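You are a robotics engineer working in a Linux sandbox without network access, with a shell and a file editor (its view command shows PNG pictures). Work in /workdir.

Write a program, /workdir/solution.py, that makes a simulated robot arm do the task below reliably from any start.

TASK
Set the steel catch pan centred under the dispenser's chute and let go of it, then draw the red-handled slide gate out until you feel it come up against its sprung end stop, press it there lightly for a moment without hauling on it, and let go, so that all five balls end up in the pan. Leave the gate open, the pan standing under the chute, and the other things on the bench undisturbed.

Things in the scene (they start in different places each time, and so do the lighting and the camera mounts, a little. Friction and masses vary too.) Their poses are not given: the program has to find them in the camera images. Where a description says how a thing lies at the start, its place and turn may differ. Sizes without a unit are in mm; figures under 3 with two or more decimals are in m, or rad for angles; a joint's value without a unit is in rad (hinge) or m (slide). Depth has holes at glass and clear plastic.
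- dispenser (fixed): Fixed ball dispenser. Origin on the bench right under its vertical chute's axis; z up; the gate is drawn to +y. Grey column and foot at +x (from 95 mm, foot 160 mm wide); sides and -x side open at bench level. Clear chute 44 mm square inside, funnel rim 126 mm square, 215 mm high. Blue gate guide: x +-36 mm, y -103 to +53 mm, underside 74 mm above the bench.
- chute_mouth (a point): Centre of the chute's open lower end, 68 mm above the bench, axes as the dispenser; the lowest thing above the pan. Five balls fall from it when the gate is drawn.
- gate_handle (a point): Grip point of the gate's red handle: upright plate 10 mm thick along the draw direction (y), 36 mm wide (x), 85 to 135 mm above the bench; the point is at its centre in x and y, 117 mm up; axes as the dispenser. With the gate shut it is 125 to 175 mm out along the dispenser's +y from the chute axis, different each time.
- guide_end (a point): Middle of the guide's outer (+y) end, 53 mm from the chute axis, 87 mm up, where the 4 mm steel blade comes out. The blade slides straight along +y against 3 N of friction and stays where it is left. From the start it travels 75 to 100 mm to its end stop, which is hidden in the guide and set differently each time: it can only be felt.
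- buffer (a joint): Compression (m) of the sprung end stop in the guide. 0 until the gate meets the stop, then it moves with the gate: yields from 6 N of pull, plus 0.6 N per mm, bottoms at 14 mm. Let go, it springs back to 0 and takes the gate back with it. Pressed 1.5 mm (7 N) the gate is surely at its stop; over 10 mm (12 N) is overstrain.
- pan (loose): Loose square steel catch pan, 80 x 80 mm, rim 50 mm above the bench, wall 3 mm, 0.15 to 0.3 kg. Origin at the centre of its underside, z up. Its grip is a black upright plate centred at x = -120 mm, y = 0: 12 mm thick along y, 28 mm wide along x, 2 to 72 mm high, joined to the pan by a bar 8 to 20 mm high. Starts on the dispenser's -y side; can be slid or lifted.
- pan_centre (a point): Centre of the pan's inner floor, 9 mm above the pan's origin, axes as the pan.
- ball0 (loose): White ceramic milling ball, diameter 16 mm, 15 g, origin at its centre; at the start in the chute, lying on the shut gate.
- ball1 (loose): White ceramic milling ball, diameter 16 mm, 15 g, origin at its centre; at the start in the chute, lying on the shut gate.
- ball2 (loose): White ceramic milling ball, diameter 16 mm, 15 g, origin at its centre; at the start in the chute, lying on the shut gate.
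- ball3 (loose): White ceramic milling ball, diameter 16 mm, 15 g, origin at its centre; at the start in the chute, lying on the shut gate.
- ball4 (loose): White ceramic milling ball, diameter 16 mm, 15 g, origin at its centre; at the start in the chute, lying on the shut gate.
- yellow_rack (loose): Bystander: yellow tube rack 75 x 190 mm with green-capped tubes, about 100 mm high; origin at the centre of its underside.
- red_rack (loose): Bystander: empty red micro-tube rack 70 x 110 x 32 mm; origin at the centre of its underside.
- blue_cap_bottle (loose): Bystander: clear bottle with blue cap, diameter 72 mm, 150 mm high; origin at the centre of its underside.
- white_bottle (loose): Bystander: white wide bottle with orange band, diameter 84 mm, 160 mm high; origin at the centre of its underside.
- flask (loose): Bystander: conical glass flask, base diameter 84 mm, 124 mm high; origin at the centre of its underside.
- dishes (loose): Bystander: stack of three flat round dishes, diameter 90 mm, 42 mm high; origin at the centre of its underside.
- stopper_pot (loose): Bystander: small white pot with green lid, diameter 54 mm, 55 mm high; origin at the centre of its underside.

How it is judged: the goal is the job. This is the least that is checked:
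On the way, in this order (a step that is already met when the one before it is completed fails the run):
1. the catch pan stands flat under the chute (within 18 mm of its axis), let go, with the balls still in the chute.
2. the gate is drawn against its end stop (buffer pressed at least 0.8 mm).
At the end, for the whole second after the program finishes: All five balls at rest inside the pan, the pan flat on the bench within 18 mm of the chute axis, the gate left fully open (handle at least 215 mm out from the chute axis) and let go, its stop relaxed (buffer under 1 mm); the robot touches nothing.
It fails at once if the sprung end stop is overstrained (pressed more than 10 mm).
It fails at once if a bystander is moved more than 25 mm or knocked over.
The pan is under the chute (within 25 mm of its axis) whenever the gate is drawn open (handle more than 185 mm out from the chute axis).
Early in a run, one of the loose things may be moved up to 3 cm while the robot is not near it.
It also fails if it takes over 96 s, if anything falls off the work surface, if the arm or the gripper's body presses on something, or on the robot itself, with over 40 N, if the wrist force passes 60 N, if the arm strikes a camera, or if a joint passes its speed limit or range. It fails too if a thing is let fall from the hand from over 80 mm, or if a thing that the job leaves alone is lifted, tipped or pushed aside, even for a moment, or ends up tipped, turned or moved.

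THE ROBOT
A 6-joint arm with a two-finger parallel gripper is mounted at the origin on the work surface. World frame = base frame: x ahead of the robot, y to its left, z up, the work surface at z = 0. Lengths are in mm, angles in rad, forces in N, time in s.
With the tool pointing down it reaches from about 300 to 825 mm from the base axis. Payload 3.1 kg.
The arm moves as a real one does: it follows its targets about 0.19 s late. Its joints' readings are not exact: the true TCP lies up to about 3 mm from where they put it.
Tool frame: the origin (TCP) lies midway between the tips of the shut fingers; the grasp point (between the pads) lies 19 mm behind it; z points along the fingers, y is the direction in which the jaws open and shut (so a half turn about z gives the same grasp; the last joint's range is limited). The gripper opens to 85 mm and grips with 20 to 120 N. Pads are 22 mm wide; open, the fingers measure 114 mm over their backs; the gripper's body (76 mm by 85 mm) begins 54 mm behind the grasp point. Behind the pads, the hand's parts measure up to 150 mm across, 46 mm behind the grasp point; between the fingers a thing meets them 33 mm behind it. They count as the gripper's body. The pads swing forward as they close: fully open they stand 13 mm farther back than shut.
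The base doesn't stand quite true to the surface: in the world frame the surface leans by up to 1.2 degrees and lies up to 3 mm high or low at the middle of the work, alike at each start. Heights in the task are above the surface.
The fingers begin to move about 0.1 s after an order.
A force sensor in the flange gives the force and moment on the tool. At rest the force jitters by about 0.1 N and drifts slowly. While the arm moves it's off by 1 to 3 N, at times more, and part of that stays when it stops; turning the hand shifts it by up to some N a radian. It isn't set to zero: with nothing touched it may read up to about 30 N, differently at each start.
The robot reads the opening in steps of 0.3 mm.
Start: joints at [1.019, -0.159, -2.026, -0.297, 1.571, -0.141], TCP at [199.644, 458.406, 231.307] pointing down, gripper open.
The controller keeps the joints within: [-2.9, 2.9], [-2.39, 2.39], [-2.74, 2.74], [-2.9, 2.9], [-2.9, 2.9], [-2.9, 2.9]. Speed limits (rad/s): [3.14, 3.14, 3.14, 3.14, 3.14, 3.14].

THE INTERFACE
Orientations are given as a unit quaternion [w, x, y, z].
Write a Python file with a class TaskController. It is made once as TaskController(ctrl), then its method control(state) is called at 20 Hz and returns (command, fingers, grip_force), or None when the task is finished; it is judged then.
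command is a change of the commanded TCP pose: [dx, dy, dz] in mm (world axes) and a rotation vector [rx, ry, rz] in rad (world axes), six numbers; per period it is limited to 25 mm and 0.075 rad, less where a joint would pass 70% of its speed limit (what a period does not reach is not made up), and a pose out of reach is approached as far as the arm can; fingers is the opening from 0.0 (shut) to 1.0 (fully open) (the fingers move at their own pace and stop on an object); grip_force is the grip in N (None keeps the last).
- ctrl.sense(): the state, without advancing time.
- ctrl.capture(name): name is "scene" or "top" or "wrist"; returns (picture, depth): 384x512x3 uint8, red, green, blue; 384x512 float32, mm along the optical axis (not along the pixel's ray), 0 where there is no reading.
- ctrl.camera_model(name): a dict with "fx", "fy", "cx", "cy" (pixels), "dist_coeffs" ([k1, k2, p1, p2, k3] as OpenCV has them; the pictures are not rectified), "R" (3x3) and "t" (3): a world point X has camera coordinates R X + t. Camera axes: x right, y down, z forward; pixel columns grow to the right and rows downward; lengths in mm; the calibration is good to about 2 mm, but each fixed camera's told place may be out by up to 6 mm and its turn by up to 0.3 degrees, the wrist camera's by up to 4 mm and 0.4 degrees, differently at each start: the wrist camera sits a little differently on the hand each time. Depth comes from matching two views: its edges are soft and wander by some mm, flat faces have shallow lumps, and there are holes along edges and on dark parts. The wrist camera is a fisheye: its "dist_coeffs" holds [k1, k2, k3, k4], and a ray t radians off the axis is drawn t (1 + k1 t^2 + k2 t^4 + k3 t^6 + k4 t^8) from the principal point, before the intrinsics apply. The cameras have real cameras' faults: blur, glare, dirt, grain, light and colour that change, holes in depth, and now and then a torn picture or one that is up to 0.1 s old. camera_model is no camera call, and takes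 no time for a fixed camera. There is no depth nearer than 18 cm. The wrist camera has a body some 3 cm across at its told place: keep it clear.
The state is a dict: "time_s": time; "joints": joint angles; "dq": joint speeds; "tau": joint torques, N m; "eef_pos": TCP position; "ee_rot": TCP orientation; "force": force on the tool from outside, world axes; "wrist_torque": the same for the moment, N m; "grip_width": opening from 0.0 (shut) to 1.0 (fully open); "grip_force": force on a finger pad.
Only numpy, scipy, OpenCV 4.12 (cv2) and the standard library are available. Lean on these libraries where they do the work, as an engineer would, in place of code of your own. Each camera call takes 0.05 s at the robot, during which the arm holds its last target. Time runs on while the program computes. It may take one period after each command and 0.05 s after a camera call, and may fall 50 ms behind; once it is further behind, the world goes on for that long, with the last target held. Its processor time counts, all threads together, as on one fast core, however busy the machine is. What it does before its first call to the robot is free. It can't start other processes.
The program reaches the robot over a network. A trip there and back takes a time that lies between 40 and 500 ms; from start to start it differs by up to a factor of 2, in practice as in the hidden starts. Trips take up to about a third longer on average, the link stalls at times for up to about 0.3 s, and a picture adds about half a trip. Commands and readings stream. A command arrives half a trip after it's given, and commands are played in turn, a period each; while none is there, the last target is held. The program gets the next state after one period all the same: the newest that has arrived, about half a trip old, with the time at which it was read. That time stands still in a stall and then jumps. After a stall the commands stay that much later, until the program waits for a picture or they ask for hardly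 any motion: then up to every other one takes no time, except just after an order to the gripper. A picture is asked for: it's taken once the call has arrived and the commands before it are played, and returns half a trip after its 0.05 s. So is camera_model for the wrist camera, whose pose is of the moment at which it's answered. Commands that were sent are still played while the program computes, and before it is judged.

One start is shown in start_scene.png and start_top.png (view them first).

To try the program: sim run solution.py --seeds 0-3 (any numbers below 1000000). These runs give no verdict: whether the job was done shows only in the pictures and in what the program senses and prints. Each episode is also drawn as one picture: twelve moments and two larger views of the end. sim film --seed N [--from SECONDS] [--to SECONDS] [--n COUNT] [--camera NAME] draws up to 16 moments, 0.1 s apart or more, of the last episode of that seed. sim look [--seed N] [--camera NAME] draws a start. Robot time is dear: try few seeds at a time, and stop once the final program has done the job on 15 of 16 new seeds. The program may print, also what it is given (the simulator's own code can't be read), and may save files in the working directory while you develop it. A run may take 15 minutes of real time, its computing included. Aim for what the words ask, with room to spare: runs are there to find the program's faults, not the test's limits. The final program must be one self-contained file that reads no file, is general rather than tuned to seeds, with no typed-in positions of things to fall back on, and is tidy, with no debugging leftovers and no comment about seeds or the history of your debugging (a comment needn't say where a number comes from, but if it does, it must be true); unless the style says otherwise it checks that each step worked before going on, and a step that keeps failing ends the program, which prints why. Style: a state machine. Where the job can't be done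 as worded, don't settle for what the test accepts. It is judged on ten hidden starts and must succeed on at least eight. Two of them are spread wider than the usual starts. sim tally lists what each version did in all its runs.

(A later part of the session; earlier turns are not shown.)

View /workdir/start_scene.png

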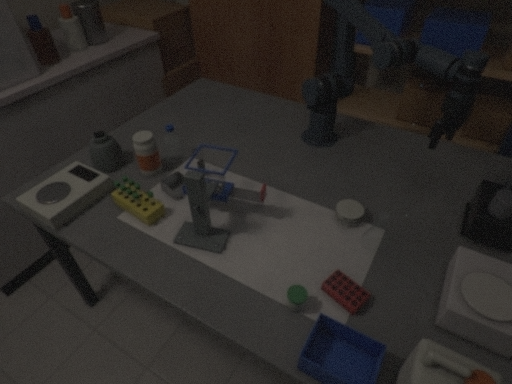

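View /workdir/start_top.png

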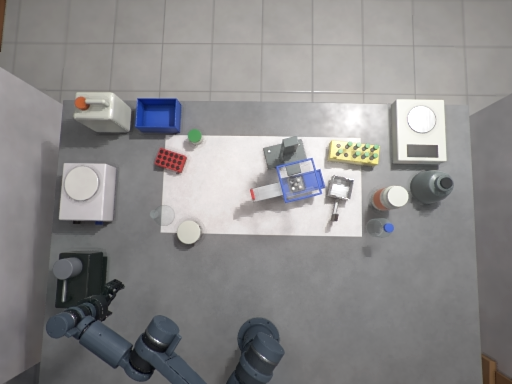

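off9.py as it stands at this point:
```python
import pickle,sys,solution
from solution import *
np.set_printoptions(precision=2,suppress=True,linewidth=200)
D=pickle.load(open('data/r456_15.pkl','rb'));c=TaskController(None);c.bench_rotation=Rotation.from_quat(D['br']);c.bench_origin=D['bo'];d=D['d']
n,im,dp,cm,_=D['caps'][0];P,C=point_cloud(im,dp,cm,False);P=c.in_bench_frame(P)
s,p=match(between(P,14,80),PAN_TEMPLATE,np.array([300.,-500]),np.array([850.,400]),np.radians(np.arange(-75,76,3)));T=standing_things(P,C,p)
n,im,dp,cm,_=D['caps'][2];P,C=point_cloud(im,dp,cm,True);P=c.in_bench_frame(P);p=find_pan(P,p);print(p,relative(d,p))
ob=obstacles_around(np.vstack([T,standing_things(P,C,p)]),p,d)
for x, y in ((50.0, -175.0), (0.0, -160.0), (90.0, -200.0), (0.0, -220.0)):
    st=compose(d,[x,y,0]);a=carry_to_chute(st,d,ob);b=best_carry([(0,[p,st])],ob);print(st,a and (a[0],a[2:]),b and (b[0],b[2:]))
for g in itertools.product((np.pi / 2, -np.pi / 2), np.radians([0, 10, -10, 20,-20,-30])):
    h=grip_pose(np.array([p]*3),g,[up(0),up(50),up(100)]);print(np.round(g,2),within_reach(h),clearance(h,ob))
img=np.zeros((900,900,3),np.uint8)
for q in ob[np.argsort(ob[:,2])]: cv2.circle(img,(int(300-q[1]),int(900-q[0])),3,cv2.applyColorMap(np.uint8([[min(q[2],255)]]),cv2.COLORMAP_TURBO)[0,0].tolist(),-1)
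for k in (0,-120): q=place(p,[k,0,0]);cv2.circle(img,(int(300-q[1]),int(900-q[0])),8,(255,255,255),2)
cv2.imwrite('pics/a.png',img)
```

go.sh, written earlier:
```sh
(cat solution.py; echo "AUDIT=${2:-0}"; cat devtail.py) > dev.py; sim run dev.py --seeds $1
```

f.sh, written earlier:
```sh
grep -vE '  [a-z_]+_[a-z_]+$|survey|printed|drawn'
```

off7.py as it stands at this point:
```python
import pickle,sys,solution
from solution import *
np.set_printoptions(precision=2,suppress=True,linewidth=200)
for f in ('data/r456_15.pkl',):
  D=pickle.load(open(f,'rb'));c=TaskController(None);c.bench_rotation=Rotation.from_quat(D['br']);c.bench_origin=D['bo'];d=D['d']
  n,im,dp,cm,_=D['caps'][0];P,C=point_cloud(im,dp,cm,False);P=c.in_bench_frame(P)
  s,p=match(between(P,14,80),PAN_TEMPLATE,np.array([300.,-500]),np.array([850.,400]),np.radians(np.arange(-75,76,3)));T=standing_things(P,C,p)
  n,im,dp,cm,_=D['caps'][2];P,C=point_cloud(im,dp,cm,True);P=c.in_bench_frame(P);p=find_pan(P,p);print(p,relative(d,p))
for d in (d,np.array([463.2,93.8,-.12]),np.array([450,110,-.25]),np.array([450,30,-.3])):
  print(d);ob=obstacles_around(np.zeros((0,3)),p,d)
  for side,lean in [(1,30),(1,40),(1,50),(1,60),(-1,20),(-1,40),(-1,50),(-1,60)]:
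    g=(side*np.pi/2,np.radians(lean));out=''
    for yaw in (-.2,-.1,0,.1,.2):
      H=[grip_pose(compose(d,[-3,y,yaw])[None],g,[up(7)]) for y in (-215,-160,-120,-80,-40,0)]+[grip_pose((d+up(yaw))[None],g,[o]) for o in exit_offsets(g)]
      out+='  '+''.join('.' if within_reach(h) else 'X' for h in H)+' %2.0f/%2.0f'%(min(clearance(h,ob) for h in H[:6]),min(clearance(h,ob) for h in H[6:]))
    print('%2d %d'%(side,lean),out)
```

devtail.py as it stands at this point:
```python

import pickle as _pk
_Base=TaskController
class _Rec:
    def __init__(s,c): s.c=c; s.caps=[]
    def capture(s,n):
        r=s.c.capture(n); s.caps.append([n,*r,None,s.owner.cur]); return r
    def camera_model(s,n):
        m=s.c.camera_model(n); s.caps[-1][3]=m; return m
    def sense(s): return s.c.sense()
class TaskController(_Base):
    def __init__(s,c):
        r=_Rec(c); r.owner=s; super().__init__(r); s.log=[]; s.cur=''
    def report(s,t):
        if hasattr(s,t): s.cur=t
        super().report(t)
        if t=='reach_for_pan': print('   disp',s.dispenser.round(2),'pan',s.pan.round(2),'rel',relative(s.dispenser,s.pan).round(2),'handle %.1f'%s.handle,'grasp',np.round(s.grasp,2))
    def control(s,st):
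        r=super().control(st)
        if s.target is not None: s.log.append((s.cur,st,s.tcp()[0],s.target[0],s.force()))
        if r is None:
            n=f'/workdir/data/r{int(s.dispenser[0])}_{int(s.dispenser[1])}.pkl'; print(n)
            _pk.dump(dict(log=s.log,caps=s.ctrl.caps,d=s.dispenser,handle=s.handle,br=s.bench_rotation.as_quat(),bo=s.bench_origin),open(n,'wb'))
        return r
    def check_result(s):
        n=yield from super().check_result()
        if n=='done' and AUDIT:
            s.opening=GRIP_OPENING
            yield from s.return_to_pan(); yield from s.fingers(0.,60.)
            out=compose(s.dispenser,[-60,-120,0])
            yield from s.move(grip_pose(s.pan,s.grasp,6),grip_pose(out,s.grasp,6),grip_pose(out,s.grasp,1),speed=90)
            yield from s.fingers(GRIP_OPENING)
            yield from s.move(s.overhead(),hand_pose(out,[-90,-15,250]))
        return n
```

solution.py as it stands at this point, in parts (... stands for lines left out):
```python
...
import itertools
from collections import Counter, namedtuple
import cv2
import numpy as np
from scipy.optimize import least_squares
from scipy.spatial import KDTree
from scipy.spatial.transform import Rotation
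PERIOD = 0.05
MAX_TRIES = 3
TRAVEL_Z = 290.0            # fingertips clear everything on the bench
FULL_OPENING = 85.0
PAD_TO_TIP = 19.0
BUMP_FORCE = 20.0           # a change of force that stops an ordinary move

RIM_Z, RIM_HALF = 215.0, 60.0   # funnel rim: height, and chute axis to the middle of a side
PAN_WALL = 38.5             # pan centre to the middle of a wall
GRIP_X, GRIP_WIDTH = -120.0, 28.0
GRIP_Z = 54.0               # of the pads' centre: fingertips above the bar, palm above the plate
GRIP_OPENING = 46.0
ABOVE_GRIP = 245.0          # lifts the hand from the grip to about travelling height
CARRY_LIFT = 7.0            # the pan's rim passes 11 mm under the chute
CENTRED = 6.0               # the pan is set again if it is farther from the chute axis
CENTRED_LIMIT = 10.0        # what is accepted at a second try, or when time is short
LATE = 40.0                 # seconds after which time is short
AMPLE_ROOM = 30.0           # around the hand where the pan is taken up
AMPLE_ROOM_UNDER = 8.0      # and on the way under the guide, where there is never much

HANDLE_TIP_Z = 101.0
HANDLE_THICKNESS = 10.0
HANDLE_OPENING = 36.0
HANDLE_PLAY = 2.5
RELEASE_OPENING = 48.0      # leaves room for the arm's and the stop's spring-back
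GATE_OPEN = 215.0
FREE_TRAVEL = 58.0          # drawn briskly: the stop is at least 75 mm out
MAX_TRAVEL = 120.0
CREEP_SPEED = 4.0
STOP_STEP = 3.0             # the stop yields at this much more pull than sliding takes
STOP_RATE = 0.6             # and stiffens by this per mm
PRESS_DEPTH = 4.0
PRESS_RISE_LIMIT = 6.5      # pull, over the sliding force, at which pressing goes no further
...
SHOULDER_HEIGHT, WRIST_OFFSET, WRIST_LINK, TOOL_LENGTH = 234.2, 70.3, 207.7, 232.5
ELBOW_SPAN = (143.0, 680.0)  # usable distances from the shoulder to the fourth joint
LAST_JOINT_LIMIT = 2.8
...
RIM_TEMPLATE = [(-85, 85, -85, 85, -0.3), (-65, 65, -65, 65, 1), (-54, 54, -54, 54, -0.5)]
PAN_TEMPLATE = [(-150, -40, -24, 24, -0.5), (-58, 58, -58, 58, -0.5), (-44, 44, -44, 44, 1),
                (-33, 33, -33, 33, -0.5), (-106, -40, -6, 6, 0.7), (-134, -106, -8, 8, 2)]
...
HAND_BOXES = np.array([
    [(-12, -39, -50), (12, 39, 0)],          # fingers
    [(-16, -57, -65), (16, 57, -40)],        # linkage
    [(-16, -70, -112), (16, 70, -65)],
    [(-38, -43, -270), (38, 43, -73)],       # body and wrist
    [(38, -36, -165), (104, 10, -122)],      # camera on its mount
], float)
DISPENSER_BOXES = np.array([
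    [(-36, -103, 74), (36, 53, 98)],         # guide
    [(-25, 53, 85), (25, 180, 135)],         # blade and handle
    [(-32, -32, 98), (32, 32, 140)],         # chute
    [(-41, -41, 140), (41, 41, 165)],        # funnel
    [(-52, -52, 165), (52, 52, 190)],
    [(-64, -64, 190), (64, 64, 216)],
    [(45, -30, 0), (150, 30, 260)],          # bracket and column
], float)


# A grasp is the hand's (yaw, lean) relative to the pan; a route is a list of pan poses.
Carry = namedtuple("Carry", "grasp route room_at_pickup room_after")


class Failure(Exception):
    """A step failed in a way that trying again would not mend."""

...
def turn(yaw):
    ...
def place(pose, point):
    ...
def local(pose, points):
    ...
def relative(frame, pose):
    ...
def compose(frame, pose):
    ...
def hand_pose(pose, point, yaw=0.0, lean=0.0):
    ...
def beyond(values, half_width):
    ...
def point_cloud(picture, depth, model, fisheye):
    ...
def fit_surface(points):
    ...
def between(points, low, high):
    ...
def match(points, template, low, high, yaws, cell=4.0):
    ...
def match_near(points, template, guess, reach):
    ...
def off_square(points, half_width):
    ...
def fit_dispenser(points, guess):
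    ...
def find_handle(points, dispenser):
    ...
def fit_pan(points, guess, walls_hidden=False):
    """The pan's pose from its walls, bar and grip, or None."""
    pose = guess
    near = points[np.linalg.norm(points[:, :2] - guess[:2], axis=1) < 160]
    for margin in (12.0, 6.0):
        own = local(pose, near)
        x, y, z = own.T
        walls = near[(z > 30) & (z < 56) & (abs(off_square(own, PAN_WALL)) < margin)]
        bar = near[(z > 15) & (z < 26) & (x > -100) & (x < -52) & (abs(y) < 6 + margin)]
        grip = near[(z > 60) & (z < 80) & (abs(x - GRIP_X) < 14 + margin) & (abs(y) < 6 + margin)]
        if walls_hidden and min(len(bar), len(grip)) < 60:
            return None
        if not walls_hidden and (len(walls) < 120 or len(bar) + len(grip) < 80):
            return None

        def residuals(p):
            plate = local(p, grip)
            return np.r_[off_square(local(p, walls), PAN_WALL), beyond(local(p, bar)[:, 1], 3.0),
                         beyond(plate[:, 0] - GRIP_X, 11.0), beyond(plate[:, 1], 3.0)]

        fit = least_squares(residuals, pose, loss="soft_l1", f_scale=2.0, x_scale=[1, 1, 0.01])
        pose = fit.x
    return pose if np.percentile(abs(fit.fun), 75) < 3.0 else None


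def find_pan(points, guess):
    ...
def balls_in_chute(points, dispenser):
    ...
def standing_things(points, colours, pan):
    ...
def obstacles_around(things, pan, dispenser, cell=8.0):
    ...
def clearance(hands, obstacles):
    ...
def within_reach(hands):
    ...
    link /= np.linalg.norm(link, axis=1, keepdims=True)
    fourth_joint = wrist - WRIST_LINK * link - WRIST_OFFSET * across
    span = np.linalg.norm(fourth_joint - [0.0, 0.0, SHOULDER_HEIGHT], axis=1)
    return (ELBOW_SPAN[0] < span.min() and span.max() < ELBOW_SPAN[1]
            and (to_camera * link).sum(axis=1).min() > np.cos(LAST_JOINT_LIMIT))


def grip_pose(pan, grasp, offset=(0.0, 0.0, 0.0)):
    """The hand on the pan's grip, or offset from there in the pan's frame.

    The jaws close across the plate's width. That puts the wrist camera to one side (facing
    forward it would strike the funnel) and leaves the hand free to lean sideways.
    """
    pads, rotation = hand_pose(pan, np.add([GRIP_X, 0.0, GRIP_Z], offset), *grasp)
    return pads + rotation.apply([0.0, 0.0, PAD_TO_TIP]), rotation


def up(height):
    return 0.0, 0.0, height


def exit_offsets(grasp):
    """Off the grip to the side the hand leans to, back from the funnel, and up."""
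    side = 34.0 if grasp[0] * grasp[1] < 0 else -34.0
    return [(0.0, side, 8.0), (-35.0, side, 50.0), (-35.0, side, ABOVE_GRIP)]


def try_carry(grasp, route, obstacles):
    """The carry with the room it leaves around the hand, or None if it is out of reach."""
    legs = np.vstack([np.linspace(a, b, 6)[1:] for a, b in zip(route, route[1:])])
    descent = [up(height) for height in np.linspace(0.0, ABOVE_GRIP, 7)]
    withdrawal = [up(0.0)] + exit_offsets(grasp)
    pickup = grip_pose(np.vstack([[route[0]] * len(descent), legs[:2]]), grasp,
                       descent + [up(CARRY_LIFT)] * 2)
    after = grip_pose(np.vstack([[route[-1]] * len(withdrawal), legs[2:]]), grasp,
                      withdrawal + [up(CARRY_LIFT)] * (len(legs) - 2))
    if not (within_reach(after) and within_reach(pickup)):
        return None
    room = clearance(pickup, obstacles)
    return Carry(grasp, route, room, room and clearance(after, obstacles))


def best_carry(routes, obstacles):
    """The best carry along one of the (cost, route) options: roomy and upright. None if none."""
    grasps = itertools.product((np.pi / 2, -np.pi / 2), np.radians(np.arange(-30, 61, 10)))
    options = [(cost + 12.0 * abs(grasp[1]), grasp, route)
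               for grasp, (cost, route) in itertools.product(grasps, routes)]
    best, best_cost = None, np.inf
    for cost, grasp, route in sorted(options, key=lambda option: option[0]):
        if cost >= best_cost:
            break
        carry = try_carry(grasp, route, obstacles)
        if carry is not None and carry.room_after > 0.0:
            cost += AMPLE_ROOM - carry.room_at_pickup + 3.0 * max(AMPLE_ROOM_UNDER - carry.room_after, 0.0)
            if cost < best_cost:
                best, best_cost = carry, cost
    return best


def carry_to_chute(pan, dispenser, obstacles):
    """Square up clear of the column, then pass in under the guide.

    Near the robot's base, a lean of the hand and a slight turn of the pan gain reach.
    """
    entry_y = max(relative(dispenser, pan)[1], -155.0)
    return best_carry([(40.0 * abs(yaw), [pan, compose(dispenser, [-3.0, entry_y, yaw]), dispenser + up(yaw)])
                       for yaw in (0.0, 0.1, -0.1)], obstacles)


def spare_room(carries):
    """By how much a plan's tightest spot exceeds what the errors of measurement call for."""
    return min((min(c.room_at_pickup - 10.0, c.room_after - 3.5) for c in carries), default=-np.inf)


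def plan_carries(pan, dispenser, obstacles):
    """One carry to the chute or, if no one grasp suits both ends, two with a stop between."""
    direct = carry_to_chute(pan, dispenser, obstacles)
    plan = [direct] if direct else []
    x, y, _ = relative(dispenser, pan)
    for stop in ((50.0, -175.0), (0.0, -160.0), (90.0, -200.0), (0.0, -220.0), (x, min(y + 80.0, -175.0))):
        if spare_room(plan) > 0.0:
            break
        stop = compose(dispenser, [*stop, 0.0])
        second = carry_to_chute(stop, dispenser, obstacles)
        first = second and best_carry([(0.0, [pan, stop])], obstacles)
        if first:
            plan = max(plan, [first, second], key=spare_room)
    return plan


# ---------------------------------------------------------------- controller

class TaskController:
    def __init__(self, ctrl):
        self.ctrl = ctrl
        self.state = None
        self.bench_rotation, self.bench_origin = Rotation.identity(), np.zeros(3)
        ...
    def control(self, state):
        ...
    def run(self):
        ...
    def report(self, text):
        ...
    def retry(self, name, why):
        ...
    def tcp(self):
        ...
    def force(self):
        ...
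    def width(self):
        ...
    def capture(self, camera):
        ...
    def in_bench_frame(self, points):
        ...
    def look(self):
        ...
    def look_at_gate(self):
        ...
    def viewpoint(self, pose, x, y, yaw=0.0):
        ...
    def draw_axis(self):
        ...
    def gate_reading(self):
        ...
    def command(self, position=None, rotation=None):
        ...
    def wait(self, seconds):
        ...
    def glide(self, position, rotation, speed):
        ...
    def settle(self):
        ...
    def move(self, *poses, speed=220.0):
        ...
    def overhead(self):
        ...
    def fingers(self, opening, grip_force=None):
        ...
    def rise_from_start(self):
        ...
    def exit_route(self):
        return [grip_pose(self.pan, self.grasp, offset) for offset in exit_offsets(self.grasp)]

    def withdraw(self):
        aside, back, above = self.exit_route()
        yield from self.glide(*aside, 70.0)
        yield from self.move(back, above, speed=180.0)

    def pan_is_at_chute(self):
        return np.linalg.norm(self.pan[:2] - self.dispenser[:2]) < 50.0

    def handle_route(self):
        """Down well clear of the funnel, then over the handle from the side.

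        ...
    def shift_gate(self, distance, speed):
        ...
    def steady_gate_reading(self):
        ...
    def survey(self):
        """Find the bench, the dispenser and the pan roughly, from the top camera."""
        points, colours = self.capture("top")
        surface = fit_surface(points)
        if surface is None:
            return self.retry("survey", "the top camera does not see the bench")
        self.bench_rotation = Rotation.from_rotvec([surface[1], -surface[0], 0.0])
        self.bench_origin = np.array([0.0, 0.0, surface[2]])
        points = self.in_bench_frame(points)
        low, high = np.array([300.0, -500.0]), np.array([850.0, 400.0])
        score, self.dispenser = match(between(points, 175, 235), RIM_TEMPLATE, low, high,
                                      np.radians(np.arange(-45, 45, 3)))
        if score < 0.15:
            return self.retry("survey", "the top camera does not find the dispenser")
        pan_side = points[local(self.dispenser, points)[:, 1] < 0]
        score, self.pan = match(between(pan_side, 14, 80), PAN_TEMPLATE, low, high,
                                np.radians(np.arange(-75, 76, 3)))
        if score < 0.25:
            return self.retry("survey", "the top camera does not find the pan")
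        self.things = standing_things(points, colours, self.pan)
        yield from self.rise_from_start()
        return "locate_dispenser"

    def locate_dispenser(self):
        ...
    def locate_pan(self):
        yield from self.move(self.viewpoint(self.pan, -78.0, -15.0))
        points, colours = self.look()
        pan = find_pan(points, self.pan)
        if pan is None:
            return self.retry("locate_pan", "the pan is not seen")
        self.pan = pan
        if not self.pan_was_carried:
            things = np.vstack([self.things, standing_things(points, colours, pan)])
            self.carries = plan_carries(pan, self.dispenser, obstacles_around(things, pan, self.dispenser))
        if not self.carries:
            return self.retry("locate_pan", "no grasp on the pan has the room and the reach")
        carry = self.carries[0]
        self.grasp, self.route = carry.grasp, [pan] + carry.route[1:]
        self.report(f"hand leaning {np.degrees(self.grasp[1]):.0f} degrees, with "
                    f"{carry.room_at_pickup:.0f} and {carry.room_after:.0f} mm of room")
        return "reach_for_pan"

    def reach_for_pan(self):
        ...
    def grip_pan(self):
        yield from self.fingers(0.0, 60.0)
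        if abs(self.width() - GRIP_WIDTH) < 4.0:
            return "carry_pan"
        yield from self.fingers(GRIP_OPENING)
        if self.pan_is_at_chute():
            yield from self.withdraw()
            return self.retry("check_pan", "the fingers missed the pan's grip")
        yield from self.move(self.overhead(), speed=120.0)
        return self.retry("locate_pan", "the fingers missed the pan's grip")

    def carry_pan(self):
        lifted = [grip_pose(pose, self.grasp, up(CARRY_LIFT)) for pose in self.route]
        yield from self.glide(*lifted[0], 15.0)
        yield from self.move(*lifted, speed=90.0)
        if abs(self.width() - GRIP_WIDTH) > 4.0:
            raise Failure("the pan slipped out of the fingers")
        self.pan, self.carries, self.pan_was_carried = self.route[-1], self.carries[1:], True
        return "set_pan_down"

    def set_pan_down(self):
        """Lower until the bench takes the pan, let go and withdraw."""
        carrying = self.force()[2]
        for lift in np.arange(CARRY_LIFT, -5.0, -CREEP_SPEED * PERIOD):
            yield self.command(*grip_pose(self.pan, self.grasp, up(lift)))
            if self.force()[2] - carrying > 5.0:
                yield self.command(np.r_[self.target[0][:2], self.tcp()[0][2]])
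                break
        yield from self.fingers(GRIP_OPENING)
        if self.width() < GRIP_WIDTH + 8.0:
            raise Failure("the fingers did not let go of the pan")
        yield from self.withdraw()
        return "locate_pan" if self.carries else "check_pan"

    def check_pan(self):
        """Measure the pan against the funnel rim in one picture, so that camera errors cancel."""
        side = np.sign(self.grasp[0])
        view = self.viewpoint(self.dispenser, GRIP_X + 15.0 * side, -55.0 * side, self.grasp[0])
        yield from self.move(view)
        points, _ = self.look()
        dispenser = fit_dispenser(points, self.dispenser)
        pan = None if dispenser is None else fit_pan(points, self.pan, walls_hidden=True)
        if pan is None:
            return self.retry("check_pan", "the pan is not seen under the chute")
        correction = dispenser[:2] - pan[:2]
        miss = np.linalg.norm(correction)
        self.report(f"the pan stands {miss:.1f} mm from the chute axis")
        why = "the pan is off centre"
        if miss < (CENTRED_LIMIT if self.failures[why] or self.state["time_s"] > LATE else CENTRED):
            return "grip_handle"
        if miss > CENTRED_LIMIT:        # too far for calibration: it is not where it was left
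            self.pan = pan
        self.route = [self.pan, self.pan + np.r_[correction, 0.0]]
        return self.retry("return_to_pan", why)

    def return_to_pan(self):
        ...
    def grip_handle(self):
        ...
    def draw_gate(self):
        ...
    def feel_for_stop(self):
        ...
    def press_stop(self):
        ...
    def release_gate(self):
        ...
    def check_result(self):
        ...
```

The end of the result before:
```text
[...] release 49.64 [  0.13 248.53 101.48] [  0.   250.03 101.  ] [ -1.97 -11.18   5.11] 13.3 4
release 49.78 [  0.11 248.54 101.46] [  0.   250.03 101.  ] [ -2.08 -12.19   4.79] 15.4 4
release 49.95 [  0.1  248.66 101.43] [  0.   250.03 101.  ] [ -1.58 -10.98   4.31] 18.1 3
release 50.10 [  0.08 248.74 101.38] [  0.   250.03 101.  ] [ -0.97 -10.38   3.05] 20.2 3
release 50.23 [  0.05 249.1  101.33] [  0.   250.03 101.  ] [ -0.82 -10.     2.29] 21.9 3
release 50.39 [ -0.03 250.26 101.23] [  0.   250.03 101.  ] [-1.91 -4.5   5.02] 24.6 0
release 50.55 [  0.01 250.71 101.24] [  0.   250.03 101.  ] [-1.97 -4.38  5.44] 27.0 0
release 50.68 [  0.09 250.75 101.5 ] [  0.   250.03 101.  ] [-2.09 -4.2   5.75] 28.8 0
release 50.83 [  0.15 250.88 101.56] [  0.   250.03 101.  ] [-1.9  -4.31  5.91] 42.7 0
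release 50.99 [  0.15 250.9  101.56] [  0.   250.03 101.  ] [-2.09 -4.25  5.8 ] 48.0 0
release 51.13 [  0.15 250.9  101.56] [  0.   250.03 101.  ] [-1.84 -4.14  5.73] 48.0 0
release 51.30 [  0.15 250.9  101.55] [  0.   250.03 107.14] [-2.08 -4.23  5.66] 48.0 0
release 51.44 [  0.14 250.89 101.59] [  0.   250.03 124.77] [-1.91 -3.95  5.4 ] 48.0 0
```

```bash
cd /workdir; md5sum solution.py; for r in 400-403 404-407; do sim run solution.py --seeds $r | grep -vE '  [a-z_]+_[a-z_]+$|survey|printed'; done
```

```text
d4e8b5dfe9785b1a9913451d2b1ba642  solution.py
seed 400: ran (53.86 s, 0.23 s of it while the program computed)
  peaks (forces smoothed over 0.04 s; joint_speed as a share of its limit): {'wrist_N': 10.54, 'joint_speed': 0.48}
      7.3 s  hand leaning 0 degrees, with 30 and 9 mm of room
     25.7 s  the pan stands 3.6 mm from the chute axis
     45.8 s  stop 81 mm out, pressed 4.3 mm with 5.4 N more than sliding took
     51.9 s  the handle stands 227 mm out, 79 mm from shut
     51.9 s  done
seed 401: ran (67.96 s, 0.27 s of it while the program computed)
  peaks (forces smoothed over 0.04 s; joint_speed as a share of its limit): {'wrist_N': 11.06, 'joint_speed': 0.48}
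      7.3 s  hand leaning 0 degrees, with 30 and 9 mm of room
     24.9 s  the pan stands 7.0 mm from the chute axis
     24.9 s  the pan is off centre
     38.5 s  the pan stands 0.4 mm from the chute axis
     60.0 s  stop 87 mm out, pressed 4.1 mm with 5.2 N more than sliding took
     66.1 s  the handle stands 238 mm out, 86 mm from shut
     66.1 s  done
seed 402: ran (55.49 s, 0.21 s of it while the program computed)
  peaks (forces smoothed over 0.04 s; joint_speed as a share of its limit): {'wrist_N': 10.58, 'joint_speed': 0.47}
      7.1 s  hand leaning 0 degrees, with 30 and 9 mm of room
     25.1 s  the pan stands 2.7 mm from the chute axis
     47.7 s  stop 92 mm out, pressed 4.2 mm with 5.6 N more than sliding took
     53.6 s  the handle stands 224 mm out, 91 mm from shut
     53.6 s  done
seed 403: ran (58.27 s, 0.34 s of it while the program computed)
  peaks (forces smoothed over 0.04 s; joint_speed as a share of its limit): {'wrist_N': 10.9, 'joint_speed': 0.51}
      6.9 s  hand leaning 0 degrees, with 30 and 9 mm of room
     25.1 s  the pan stands 5.5 mm from the chute axis
     50.6 s  stop 104 mm out, pressed 4.1 mm with 5.1 N more than sliding took
     56.5 s  the handle stands 231 mm out, 100 mm from shut
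     56.5 s  done
seed 400 drawn, picture: /workdir/pics/film_49_400.png
seed 401 drawn, picture: /workdir/pics/film_49_401.png
seed 402 drawn, picture: /workdir/pics/film_49_402.png
seed 403 drawn, picture: /workdir/pics/film_49_403.png
4 run
seed 404: ran (60.35 s, 0.19 s of it while the program computed)
  peaks (forces smoothed over 0.04 s; joint_speed as a share of its limit): {'wrist_N': 10.52, 'joint_speed': 0.47}
      7.0 s  hand leaning 0 degrees, with 30 and 9 mm of room
     26.9 s  the pan stands 5.6 mm from the chute axis
     52.6 s  stop 103 mm out, pressed 4.3 mm with 5.7 N more than sliding took
     58.5 s  the handle stands 232 mm out, 97 mm from shut
     58.5 s  done
seed 405: ran (11.75 s, 0.53 s of it while the program computed)
  peaks (forces smoothed over 0.04 s; joint_speed as a share of its limit): {'wrist_N': 3.1, 'joint_speed': 0.26}
      6.2 s  no grasp on the pan has the room and the reach
      7.8 s  no grasp on the pan has the room and the reach
      9.8 s  giving up in locate_pan: no grasp on the pan has the room and the reach
seed 406: ran (53.64 s, 0.39 s of it while the program computed)
  peaks (forces smoothed over 0.04 s; joint_speed as a share of its limit): {'wrist_N': 11.14, 'joint_speed': 0.35}
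      6.9 s  hand leaning -20 degrees, with 28 and 9 mm of room
     24.6 s  the pan stands 4.5 mm from the chute axis
     45.9 s  stop 87 mm out, pressed 4.2 mm with 5.3 N more than sliding took
     51.8 s  the handle stands 241 mm out, 83 mm from shut
     51.8 s  done
seed 407: ran (68.37 s, 0.23 s of it while the program computed)
  peaks (forces smoothed over 0.04 s; joint_speed as a share of its limit): {'wrist_N': 11.63, 'joint_speed': 0.49}
      6.5 s  hand leaning 0 degrees, with 30 and 9 mm of room
     24.0 s  the pan stands 7.3 mm from the chute axis
     24.0 s  the pan is off centre
     37.5 s  the pan stands 0.1 mm from the chute axis
     60.8 s  stop 96 mm out, pressed 4.3 mm with 5.5 N more than sliding took
     66.6 s  the handle stands 230 mm out, 94 mm from shut
     66.6 s  done
seed 404 drawn, picture: /workdir/pics/film_53_404.png
seed 405 drawn, picture: /workdir/pics/film_53_405.png
seed 406 drawn, picture: /workdir/pics/film_53_406.png
seed 407 drawn, picture: /workdir/pics/film_53_407.png
4 run
```

```bash
cd /workdir; sh go.sh 405 | tail -3; f=$(ls -t data/r*.pkl | head -1); sed -i "s#data/r456_15.pkl#$f#" off9.py off7.py; python3 off9.py; python3 off7.py | head -10
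```

View /workdir/pics/film_53_405.png

```text
    /workdir/data/r498_45.pkl
seed 405 drawn, picture: /workdir/pics/film_54_405.png
1 run
[606.34 -76.36  -0.36] [  78.23 -143.33   -0.58]
[ 585.91 -113.53    0.23] ((-1.5707963267948966, np.float64(0.0)), (np.float64(30.0), np.float64(9.0))) None
[ 533.82 -110.09    0.23] ((1.5707963267948966, np.float64(0.0)), (np.float64(30.0), np.float64(9.000000000000028))) None
[ 630.48 -128.96    0.23] ((-1.5707963267948966, np.float64(0.0)), (np.float64(30.0), np.float64(9.0))) None
[ 547.23 -168.57    0.23] ((1.5707963267948966, np.float64(0.0)), (np.float64(30.0), np.float64(9.000000000000028))) None
[1.57 0.  ] True 0.0
[1.57 0.17] True 0.0
[ 1.57 -0.17] True 0.0
[1.57 0.35] True 0.0
[ 1.57 -0.35] True 0.0
[ 1.57 -0.52] True 0.0
[-1.57  0.  ] True 0.0
[-1.57  0.17] True 0.0
[-1.57 -0.17] True 0.0
[-1.57  0.35] True 0.0
[-1.57 -0.35] True 0.0
[-1.57 -0.52] True 0.0
[606.34 -76.36  -0.36] [  78.23 -143.33   -0.58]
[498.06  45.86   0.23]
 1 30   ......... 16/18  ......... 15/18  ......... 12/13  .........  8/ 6  .........  5/ 0
 1 40   ......... 20/25  ......... 16/20  ......... 12/14  ......... 10/ 5  X........  6/ 0
 1 50   ......... 22/25  ......... 20/21  ......... 17/14  X........ 10/ 4  XXX......  2/ 0
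 1 60   ......... 22/26  ......... 20/21  XX....... 17/14  XXXX.....  8/ 4  XXXXX.XXX  0/ 0
-1 20   .........  0/ 2  .........  6/ 7  ......... 12/10  .......X. 11/12  .......X. 12/12
-1 40   .........  0/ 4  .........  0/12  ......... 12/15  .......X. 16/20  .......X. 19/23
-1 50   .........  0/ 2  .........  0/13  ......... 15/16  .......X. 19/20  .......X. 21/26
-1 60   .........  0/ 1  .........  0/13  ......... 16/19  .......X. 20/22  .......X. 23/26
```

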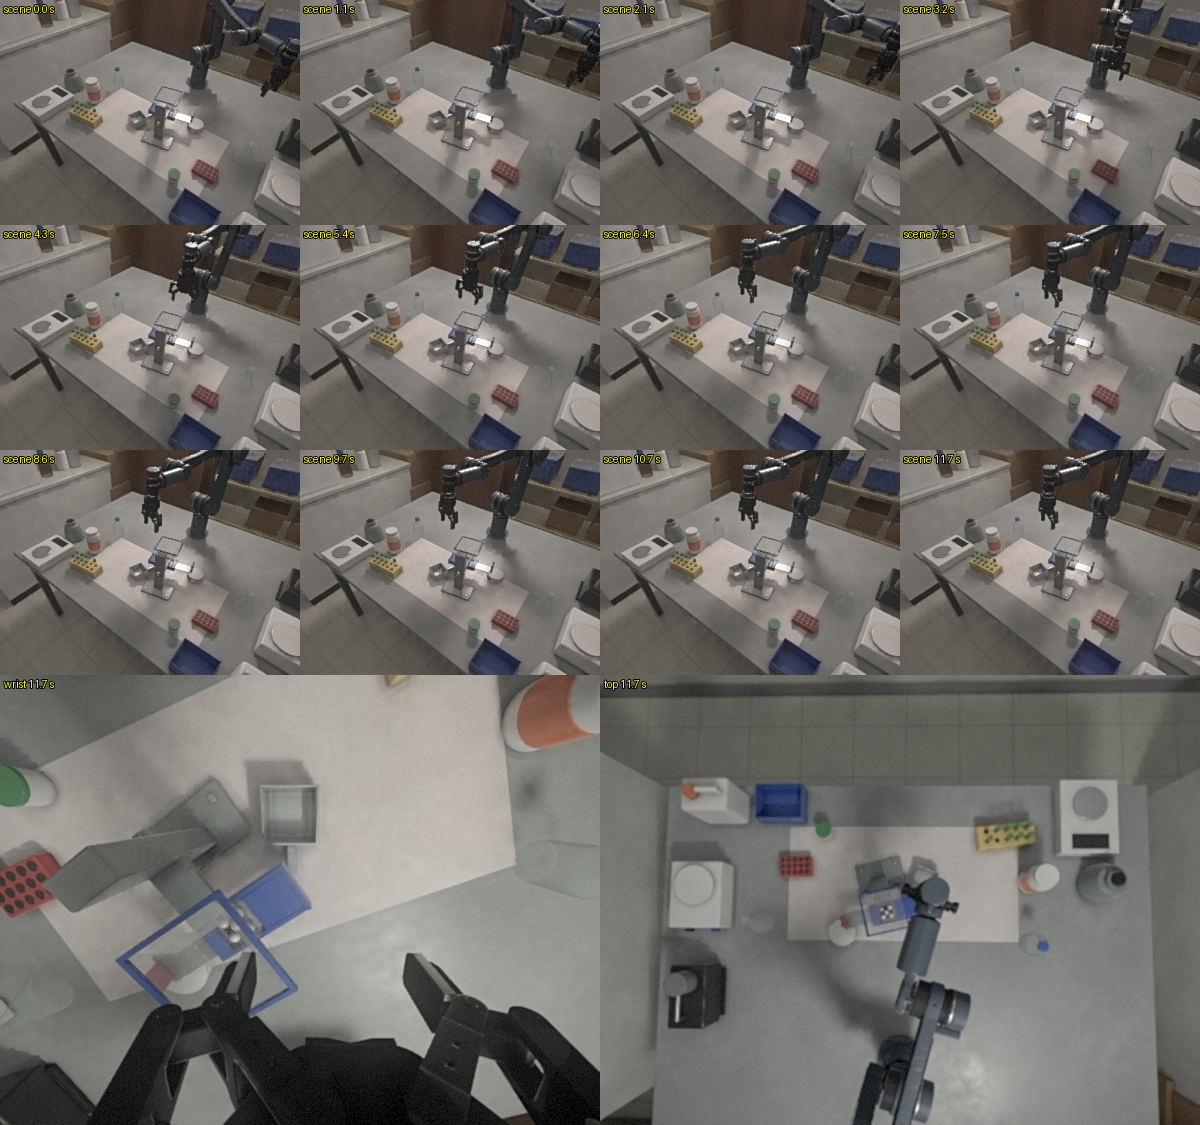

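```bash
cd /workdir; cp solution.py v3.py; python3 - <<'E'
s=open('solution.py').read()
def rep(a,b,n=1):
    global s
    assert s.count(a)==n,(s.count(a),a)
    s=s.replace(a,b)
def span(a,b,new):
    global s
    i=s.index(a); j=s.index(b,i)
    s=s[:i]+new+s[j:]
rep('''GRIP_X, GRIP_WIDTH = -120.0, 28.0
GRIP_Z = 54.0               # of the pads' centre: fingertips above the bar, palm above the plate
''','''GRIP_X = -120.0
''')
rep("CARRY_LIFT = 7.0            # the pan's rim passes 11 mm under the chute\n","")
span("# A grasp is the hand's","Carry = ",'''# A way to hold the pan: the pads' centre in its frame, the thickness between the pads,
# how far the pan is lifted, and the hand's yaw and lean relative to it.
Grasp = namedtuple("Grasp", "point width lift yaw lean")
# The jaws close across the grip plate's width. That puts the wrist camera to one side (facing
# forward it would strike the funnel) and leaves the hand free to lean sideways. The lift lets
# the pan's rim pass 11 mm under the chute.
GRIP_GRASPS = [Grasp((GRIP_X, 0.0, 54.0), 28.0, 7.0, yaw, lean)
               for yaw in (np.pi / 2, -np.pi / 2) for lean in np.radians(np.arange(-30, 61, 10))]
# A grip under the guide has only 2 mm above it: then the pan is slid out by one of its walls.
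WALL_GRASPS = [Grasp((x, y, 44.0), 3.0, -0.5, yaw, lean)
               for x, y, yaw in ((0.0, -PAN_WALL, 0.0), (PAN_WALL, 0.0, -np.pi / 2))
               for lean in np.radians([0, 15, -15])]
# A route is a list of pan poses.
''')
rep('''        if not walls_hidden and (len(walls) < 120 or len(bar) + len(grip) < 80):''','''        if not walls_hidden and (len(walls) < 120 or len(walls) + len(bar) + len(grip) < 350):''')
rep("np.radians(np.arange(-75, 76, 3))","np.radians(np.arange(-45, 45, 3))")
span('def grip_pose','def up(','''def grip_pose(pan, grasp, offset=(0.0, 0.0, 0.0)):
    """The hand holding the pan, or offset from there in the pan's frame."""
    pads, rotation = hand_pose(pan, np.add(grasp.point, offset), grasp.yaw, grasp.lean)
    return pads + rotation.apply([0.0, 0.0, PAD_TO_TIP]), rotation


''')
span('def exit_offsets','def try_carry','''def exit_offsets(grasp):
    """Straight up off a wall; off the grip to the side the hand leans to, back from the funnel, and up."""
    if grasp in WALL_GRASPS:
        return [up(40.0), up(80.0), up(ABOVE_GRIP)]
    side = 34.0 if grasp.yaw * grasp.lean < 0 else -34.0
    return [(0.0, side, 8.0), (-35.0, side, 50.0), (-35.0, side, ABOVE_GRIP)]


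''')
rep("[up(CARRY_LIFT)]","[up(grasp.lift)]",2)
span('def best_carry','    best, best_cost = None','''def best_carry(grasps, routes, obstacles):
    """The best carry along one of the (cost, route) options: roomy and upright. None if none."""
    options = [(cost + 12.0 * abs(grasp.lean), grasp, route)
               for grasp, (cost, route) in itertools.product(grasps, routes)]
''')
span('    return best_carry([(40.0','def spare_room','''    routes = [(40.0 * abs(yaw), [pan, compose(dispenser, [-3.0, entry_y, yaw]), dispenser + [0.0, 0.0, yaw]])
              for yaw in (0.0, 0.1, -0.1)]
    return best_carry(GRIP_GRASPS, routes, obstacles)


''')
span('    x, y, _ = relative(dispenser, pan)\n    for stop','# ---------------------------------------------------------------- controller','''    x, y, yaw = relative(dispenser, pan)
    stops = [(GRIP_GRASPS, (*spot, 0.0)) for spot in
             ((50.0, -175.0), (0.0, -160.0), (90.0, -200.0), (0.0, -220.0), (x, min(y + 80.0, -175.0)))]
    stops += [(WALL_GRASPS, (x, y - slide, yaw)) for slide in (60.0, 90.0, 120.0)]
    low_obstacles = between(obstacles, 0.0, 70.0)[:, :2]
    for grasps, stop in stops:
        if spare_room(plan) > 0.0:
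            break
        stop = compose(dispenser, stop)
        if np.any(np.linalg.norm(low_obstacles - stop[:2], axis=1) < 70.0):
            continue
        first = best_carry(grasps, [(0.0, [pan, stop])], obstacles)
        second = first and carry_to_chute(stop, dispenser, obstacles)
        if second:
            plan = max(plan, [first, second], key=spare_room)
    return plan


''')
rep("np.degrees(self.grasp[1])","np.degrees(self.grasp.lean)")
rep("self.grasp[0]","self.grasp.yaw",2)
rep("if abs(self.width() - GRIP_WIDTH) < 4.0:","if self.holds_pan():")
rep("if abs(self.width() - GRIP_WIDTH) > 4.0:","if not self.holds_pan():")
rep("self.width() < GRIP_WIDTH + 8.0","self.width() < self.grasp.width + 8.0")
rep("up(CARRY_LIFT)) for pose","up(self.grasp.lift)) for pose")
rep("np.arange(CARRY_LIFT, -5.0","np.arange(self.grasp.lift, -5.0")
rep("    def pan_is_at_chute",'''    def holds_pan(self):
        return abs(self.width() - self.grasp.width) < min(4.0, 0.7 * self.grasp.width)

    def pan_is_at_chute''')
rep("*lifted, speed=90.0)","*lifted, speed=90.0 if self.grasp.lift > 0 else 35.0)")
rep("the fingers missed the pan's grip","the fingers missed the pan",2)
rep('''        self.report(f"hand leaning {np.degrees(self.grasp.lean):.0f} degrees, with "''','''        self.report(f"taking the pan by its {'wall' if self.grasp in WALL_GRASPS else 'grip'}, "
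                    f"leaning {np.degrees(self.grasp.lean):.0f} degrees, with "''')
open('solution.py','w').write(s)
E
sed -i "s/np.round(s.grasp,2)/np.round(s.grasp[3:],2)/" devtail.py
cat > mc.py <<'E'
from solution import *
import time,sys
from multiprocessing import Pool
np.set_printoptions(precision=2,suppress=True,linewidth=200)
def cyl(x,y,r,h):
    a=np.linspace(0,6.28,90);return np.vstack([np.c_[x+r*np.cos(a),y+r*np.sin(a),np.full(90,z)] for z in np.arange(25,h+1,4.5)])
def one(i):
    rng=np.random.default_rng(i);u=rng.uniform
    while 1:
        d=np.r_[u(450,700),u(-145,140),u(-.33,.33)];p=np.r_[u(470,710),u(-390,-70),u(-.42,.42)];r=relative(d,p)
        w=np.r_[u(520,630),u(-450,-370)];b=np.r_[u(370,470),u(-450,-370)];g=place(p,[-120,0,0])[:2]
        if (r[1]<-140 or (r[0]<30 and r[1]<-100)) and min(np.linalg.norm(w-g),np.linalg.norm(b-g),np.linalg.norm(w-p[:2])-25)>72: break
    t=time.time();ob=obstacles_around(np.vstack([cyl(*w,42,160),cyl(*b,36,125),cyl(*b,18,150)]),p,d);pl=plan_carries(p,d,ob);t=time.time()-t
    kind='none' if not pl else 'tight' if spare_room(pl)<=0 else 'ok' if len(pl)==1 else 'wall' if pl[0].grasp in WALL_GRASPS else 'staged'
    return kind,d,p,r,[np.array([*c.grasp[3:],*c[2:]]) for c in pl],round(t,2)
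R=Pool(4).map(one,range(600));print(Counter(r[0] for r in R),max(r[-1] for r in R))
for r in [r for r in R if r[0] in('none','tight','wall')]: print(*r)
E
OMP_NUM_THREADS=1 python3 mc.py; sh go.sh 405 1| sh f.sh
```

```text
Counter({'ok': 559, 'tight': 15, 'staged': 11, 'wall': 10, 'none': 5}) 0.55
tight [ 483.75 -124.03    0.16] [ 630.84 -262.34    0.02] [ 123.9  -159.42   -0.13] [array([-1.57,  0.  ,  8.48,  9.  ])] 0.37
tight [586.44 -51.34   0.2 ] [ 617.4  -384.97   -0.35] [ -34.3  -333.31   -0.54] [array([-1.57,  0.35,  9.84,  9.  ])] 0.41
tight [ 497.34 -128.84   -0.12] [ 536.81 -290.09   -0.42] [  57.8  -155.63   -0.3 ] [array([-1.57,  0.  ,  6.27,  9.  ])] 0.18
wall [565.67  19.56   0.18] [ 696.23 -115.23   -0.32] [ 104.51 -155.85   -0.5 ] [array([ 0.,  0., 30., 30.]), array([-1.57, -0.35, 21.82,  9.  ])] 0.16
tight [646.85 128.16   0.24] [ 701.49 -330.42    0.4 ] [ -54.57 -458.59    0.16] [array([-1.57,  0.7 ,  9.9 ,  9.61])] 0.27
tight [453.37 117.57  -0.29] [ 596.85 -255.18    0.26] [ 244.5  -315.84    0.55] [array([-1.57,  0.  , 30.  , 30.  ]), array([ 1.57, -0.52, 11.66,  1.93])] 0.15
wall [454.45  21.34   0.25] [ 642.26 -133.24   -0.22] [ 143.57 -196.36   -0.47] [array([ 0.,  0., 30., 30.]), array([-1.57, -0.17, 30.  ,  9.  ])] 0.16
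tight [ 496.87 -110.83    0.16] [ 673.44 -324.43    0.39] [ 141.06 -238.55    0.23] [array([-1.57,  0.17,  4.03, 11.09]), array([-1.57,  0.  , 23.86,  9.  ])] 0.32
wall [519.06  -3.98   0.25] [ 608.11 -130.42   -0.02] [  54.5  -144.72   -0.27] [array([-1.57, -0.26, 27.89, 30.  ]), array([-1.57,  0.  , 30.  ,  9.  ])] 0.16
wall [544.3   55.54   0.15] [ 677.95 -103.43   -0.35] [ 108.99 -176.79   -0.5 ] [array([ 0.,  0., 30., 30.]), array([-1.57, -0.17, 30.  ,  9.  ])] 0.09
tight [462.63  98.37  -0.26] [ 512.52 -329.7    -0.15] [ 159.51 -400.36    0.11] [array([ 1.57, -0.52, 30.  ,  0.92])] 0.12
tight [ 607.54 -139.81    0.07] [ 691.82 -275.53    0.08] [  74.74 -141.2     0.01] [array([-1.57,  0.  , 23.56, 30.  ]), array([-1.57,  0.35,  4.9 , 10.57])] 0.31
none [ 485.32 -126.66    0.3 ] [ 687.08 -324.08   -0.15] [ 133.25 -248.85   -0.46] [] 0.18
wall [524.4    7.06   0.32] [ 628.83 -147.45   -0.27] [  50.23 -179.6    -0.59] [array([ 0.,  0., 30., 30.]), array([-1.57,  0.  , 29.19,  9.  ])] 0.14
none [503.61 -26.21   0.2 ] [ 535.74 -128.95   -0.33] [  10.75 -107.11   -0.53] [] 0.12
none [539.46 -76.5    0.17] [ 585.43 -172.06   -0.18] [  28.97 -102.     -0.35] [] 0.09
tight [ 541.56 -121.47    0.  ] [ 657.77 -282.39   -0.1 ] [ 115.85 -161.18   -0.1 ] [array([-1.57,  0.  ,  3.22,  9.  ])] 0.16
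tight [583.94  -0.72  -0.28] [ 600.72 -302.34    0.14] [  98.96 -285.42    0.42] [array([ 1.57, -0.35,  2.59,  9.  ])] 0.32
tight [576.51 -90.76   0.31] [ 515.15 -295.62    0.42] [-121.25 -176.15    0.11] [array([ 1.57, -0.35,  7.17,  9.  ])] 0.55
wall [577.7   15.47  -0.09] [ 615.94 -135.43   -0.34] [  51.57 -146.87   -0.25] [array([-1.57, -0.26, 27.96, 30.  ]), array([-1.57,  0.  , 30.  ,  9.  ])] 0.27
wall [550.41 -90.64   0.27] [ 654.68 -216.32    0.04] [  66.56 -149.13   -0.23] [array([ 0.  , -0.26, 30.  , 30.  ]), array([-1.57,  0.17, 28.33,  9.  ])] 0.32
tight [673.07 -97.54   0.14] [ 570.48 -329.63    0.22] [-133.98 -215.5     0.08] [array([-1.57,  1.05,  2.03, 14.  ])] 0.24
none [529.8  -34.16   0.09] [ 569.42 -144.57   -0.37] [  29.25 -113.6    -0.47] [] 0.09
none [ 453.32 -140.4     0.26] [ 587.99 -281.88   -0.41] [  93.23 -171.64   -0.68] [] 0.06
wall [526.55 -18.13   0.1 ] [ 661.09 -192.45   -0.28] [ 117.37 -186.31   -0.37] [array([-1.57,  0.  , 30.  , 30.  ]), array([-1.57,  0.  , 30.  ,  9.  ])] 0.26
tight [499.19  71.41  -0.07] [ 657.71 -356.71   -0.07] [ 189.67 -415.26    0.  ] [array([-1.57,  0.35,  7.52,  9.  ])] 0.24
wall [452.95  41.79   0.32] [522.36 -73.73  -0.03] [  29.34 -131.54   -0.35] [array([-1.57, -0.26, 10.22, 30.  ]), array([-1.57, -0.17, 30.  ,  9.  ])] 0.15
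wall [458.65  29.32   0.33] [ 584.35 -106.2    -0.29] [  75.39 -168.77   -0.62] [array([ 0.,  0., 30., 30.]), array([-1.57, -0.35, 20.98,  9.  ])] 0.18
tight [ 666.14 -142.63   -0.1 ] [ 670.93 -243.6    -0.19] [  14.59 -100.02   -0.09] [array([1.57, 0.17, 1.37, 9.  ])] 0.17
tight [ 568.83 -142.24    0.01] [ 505.19 -332.08    0.05] [ -66.32 -188.92    0.04] [array([ 1.57, -0.35,  0.55,  4.43])] 0.14
seed 405: ran (15.47 s, 0.51 s of it while the program computed)
  peaks (forces smoothed over 0.04 s; joint_speed as a share of its limit): {'wrist_N': 33.47, 'joint_speed': 0.49}
      6.2 s  taking the pan by its wall, leaning -15 degrees, with 30 and 30 mm of room
       disp [4.9806e+02 4.5860e+01 2.3000e-01] pan [ 6.0634e+02 -7.6360e+01 -3.6000e-01] rel [  78.23 -143.33   -0.58] handle 138.8 grasp [ 0.   -0.26]
     14.0 s  giving up in carry_pan: the hand ran into something
    /workdir/data/r498_45.pkl
1 run
```

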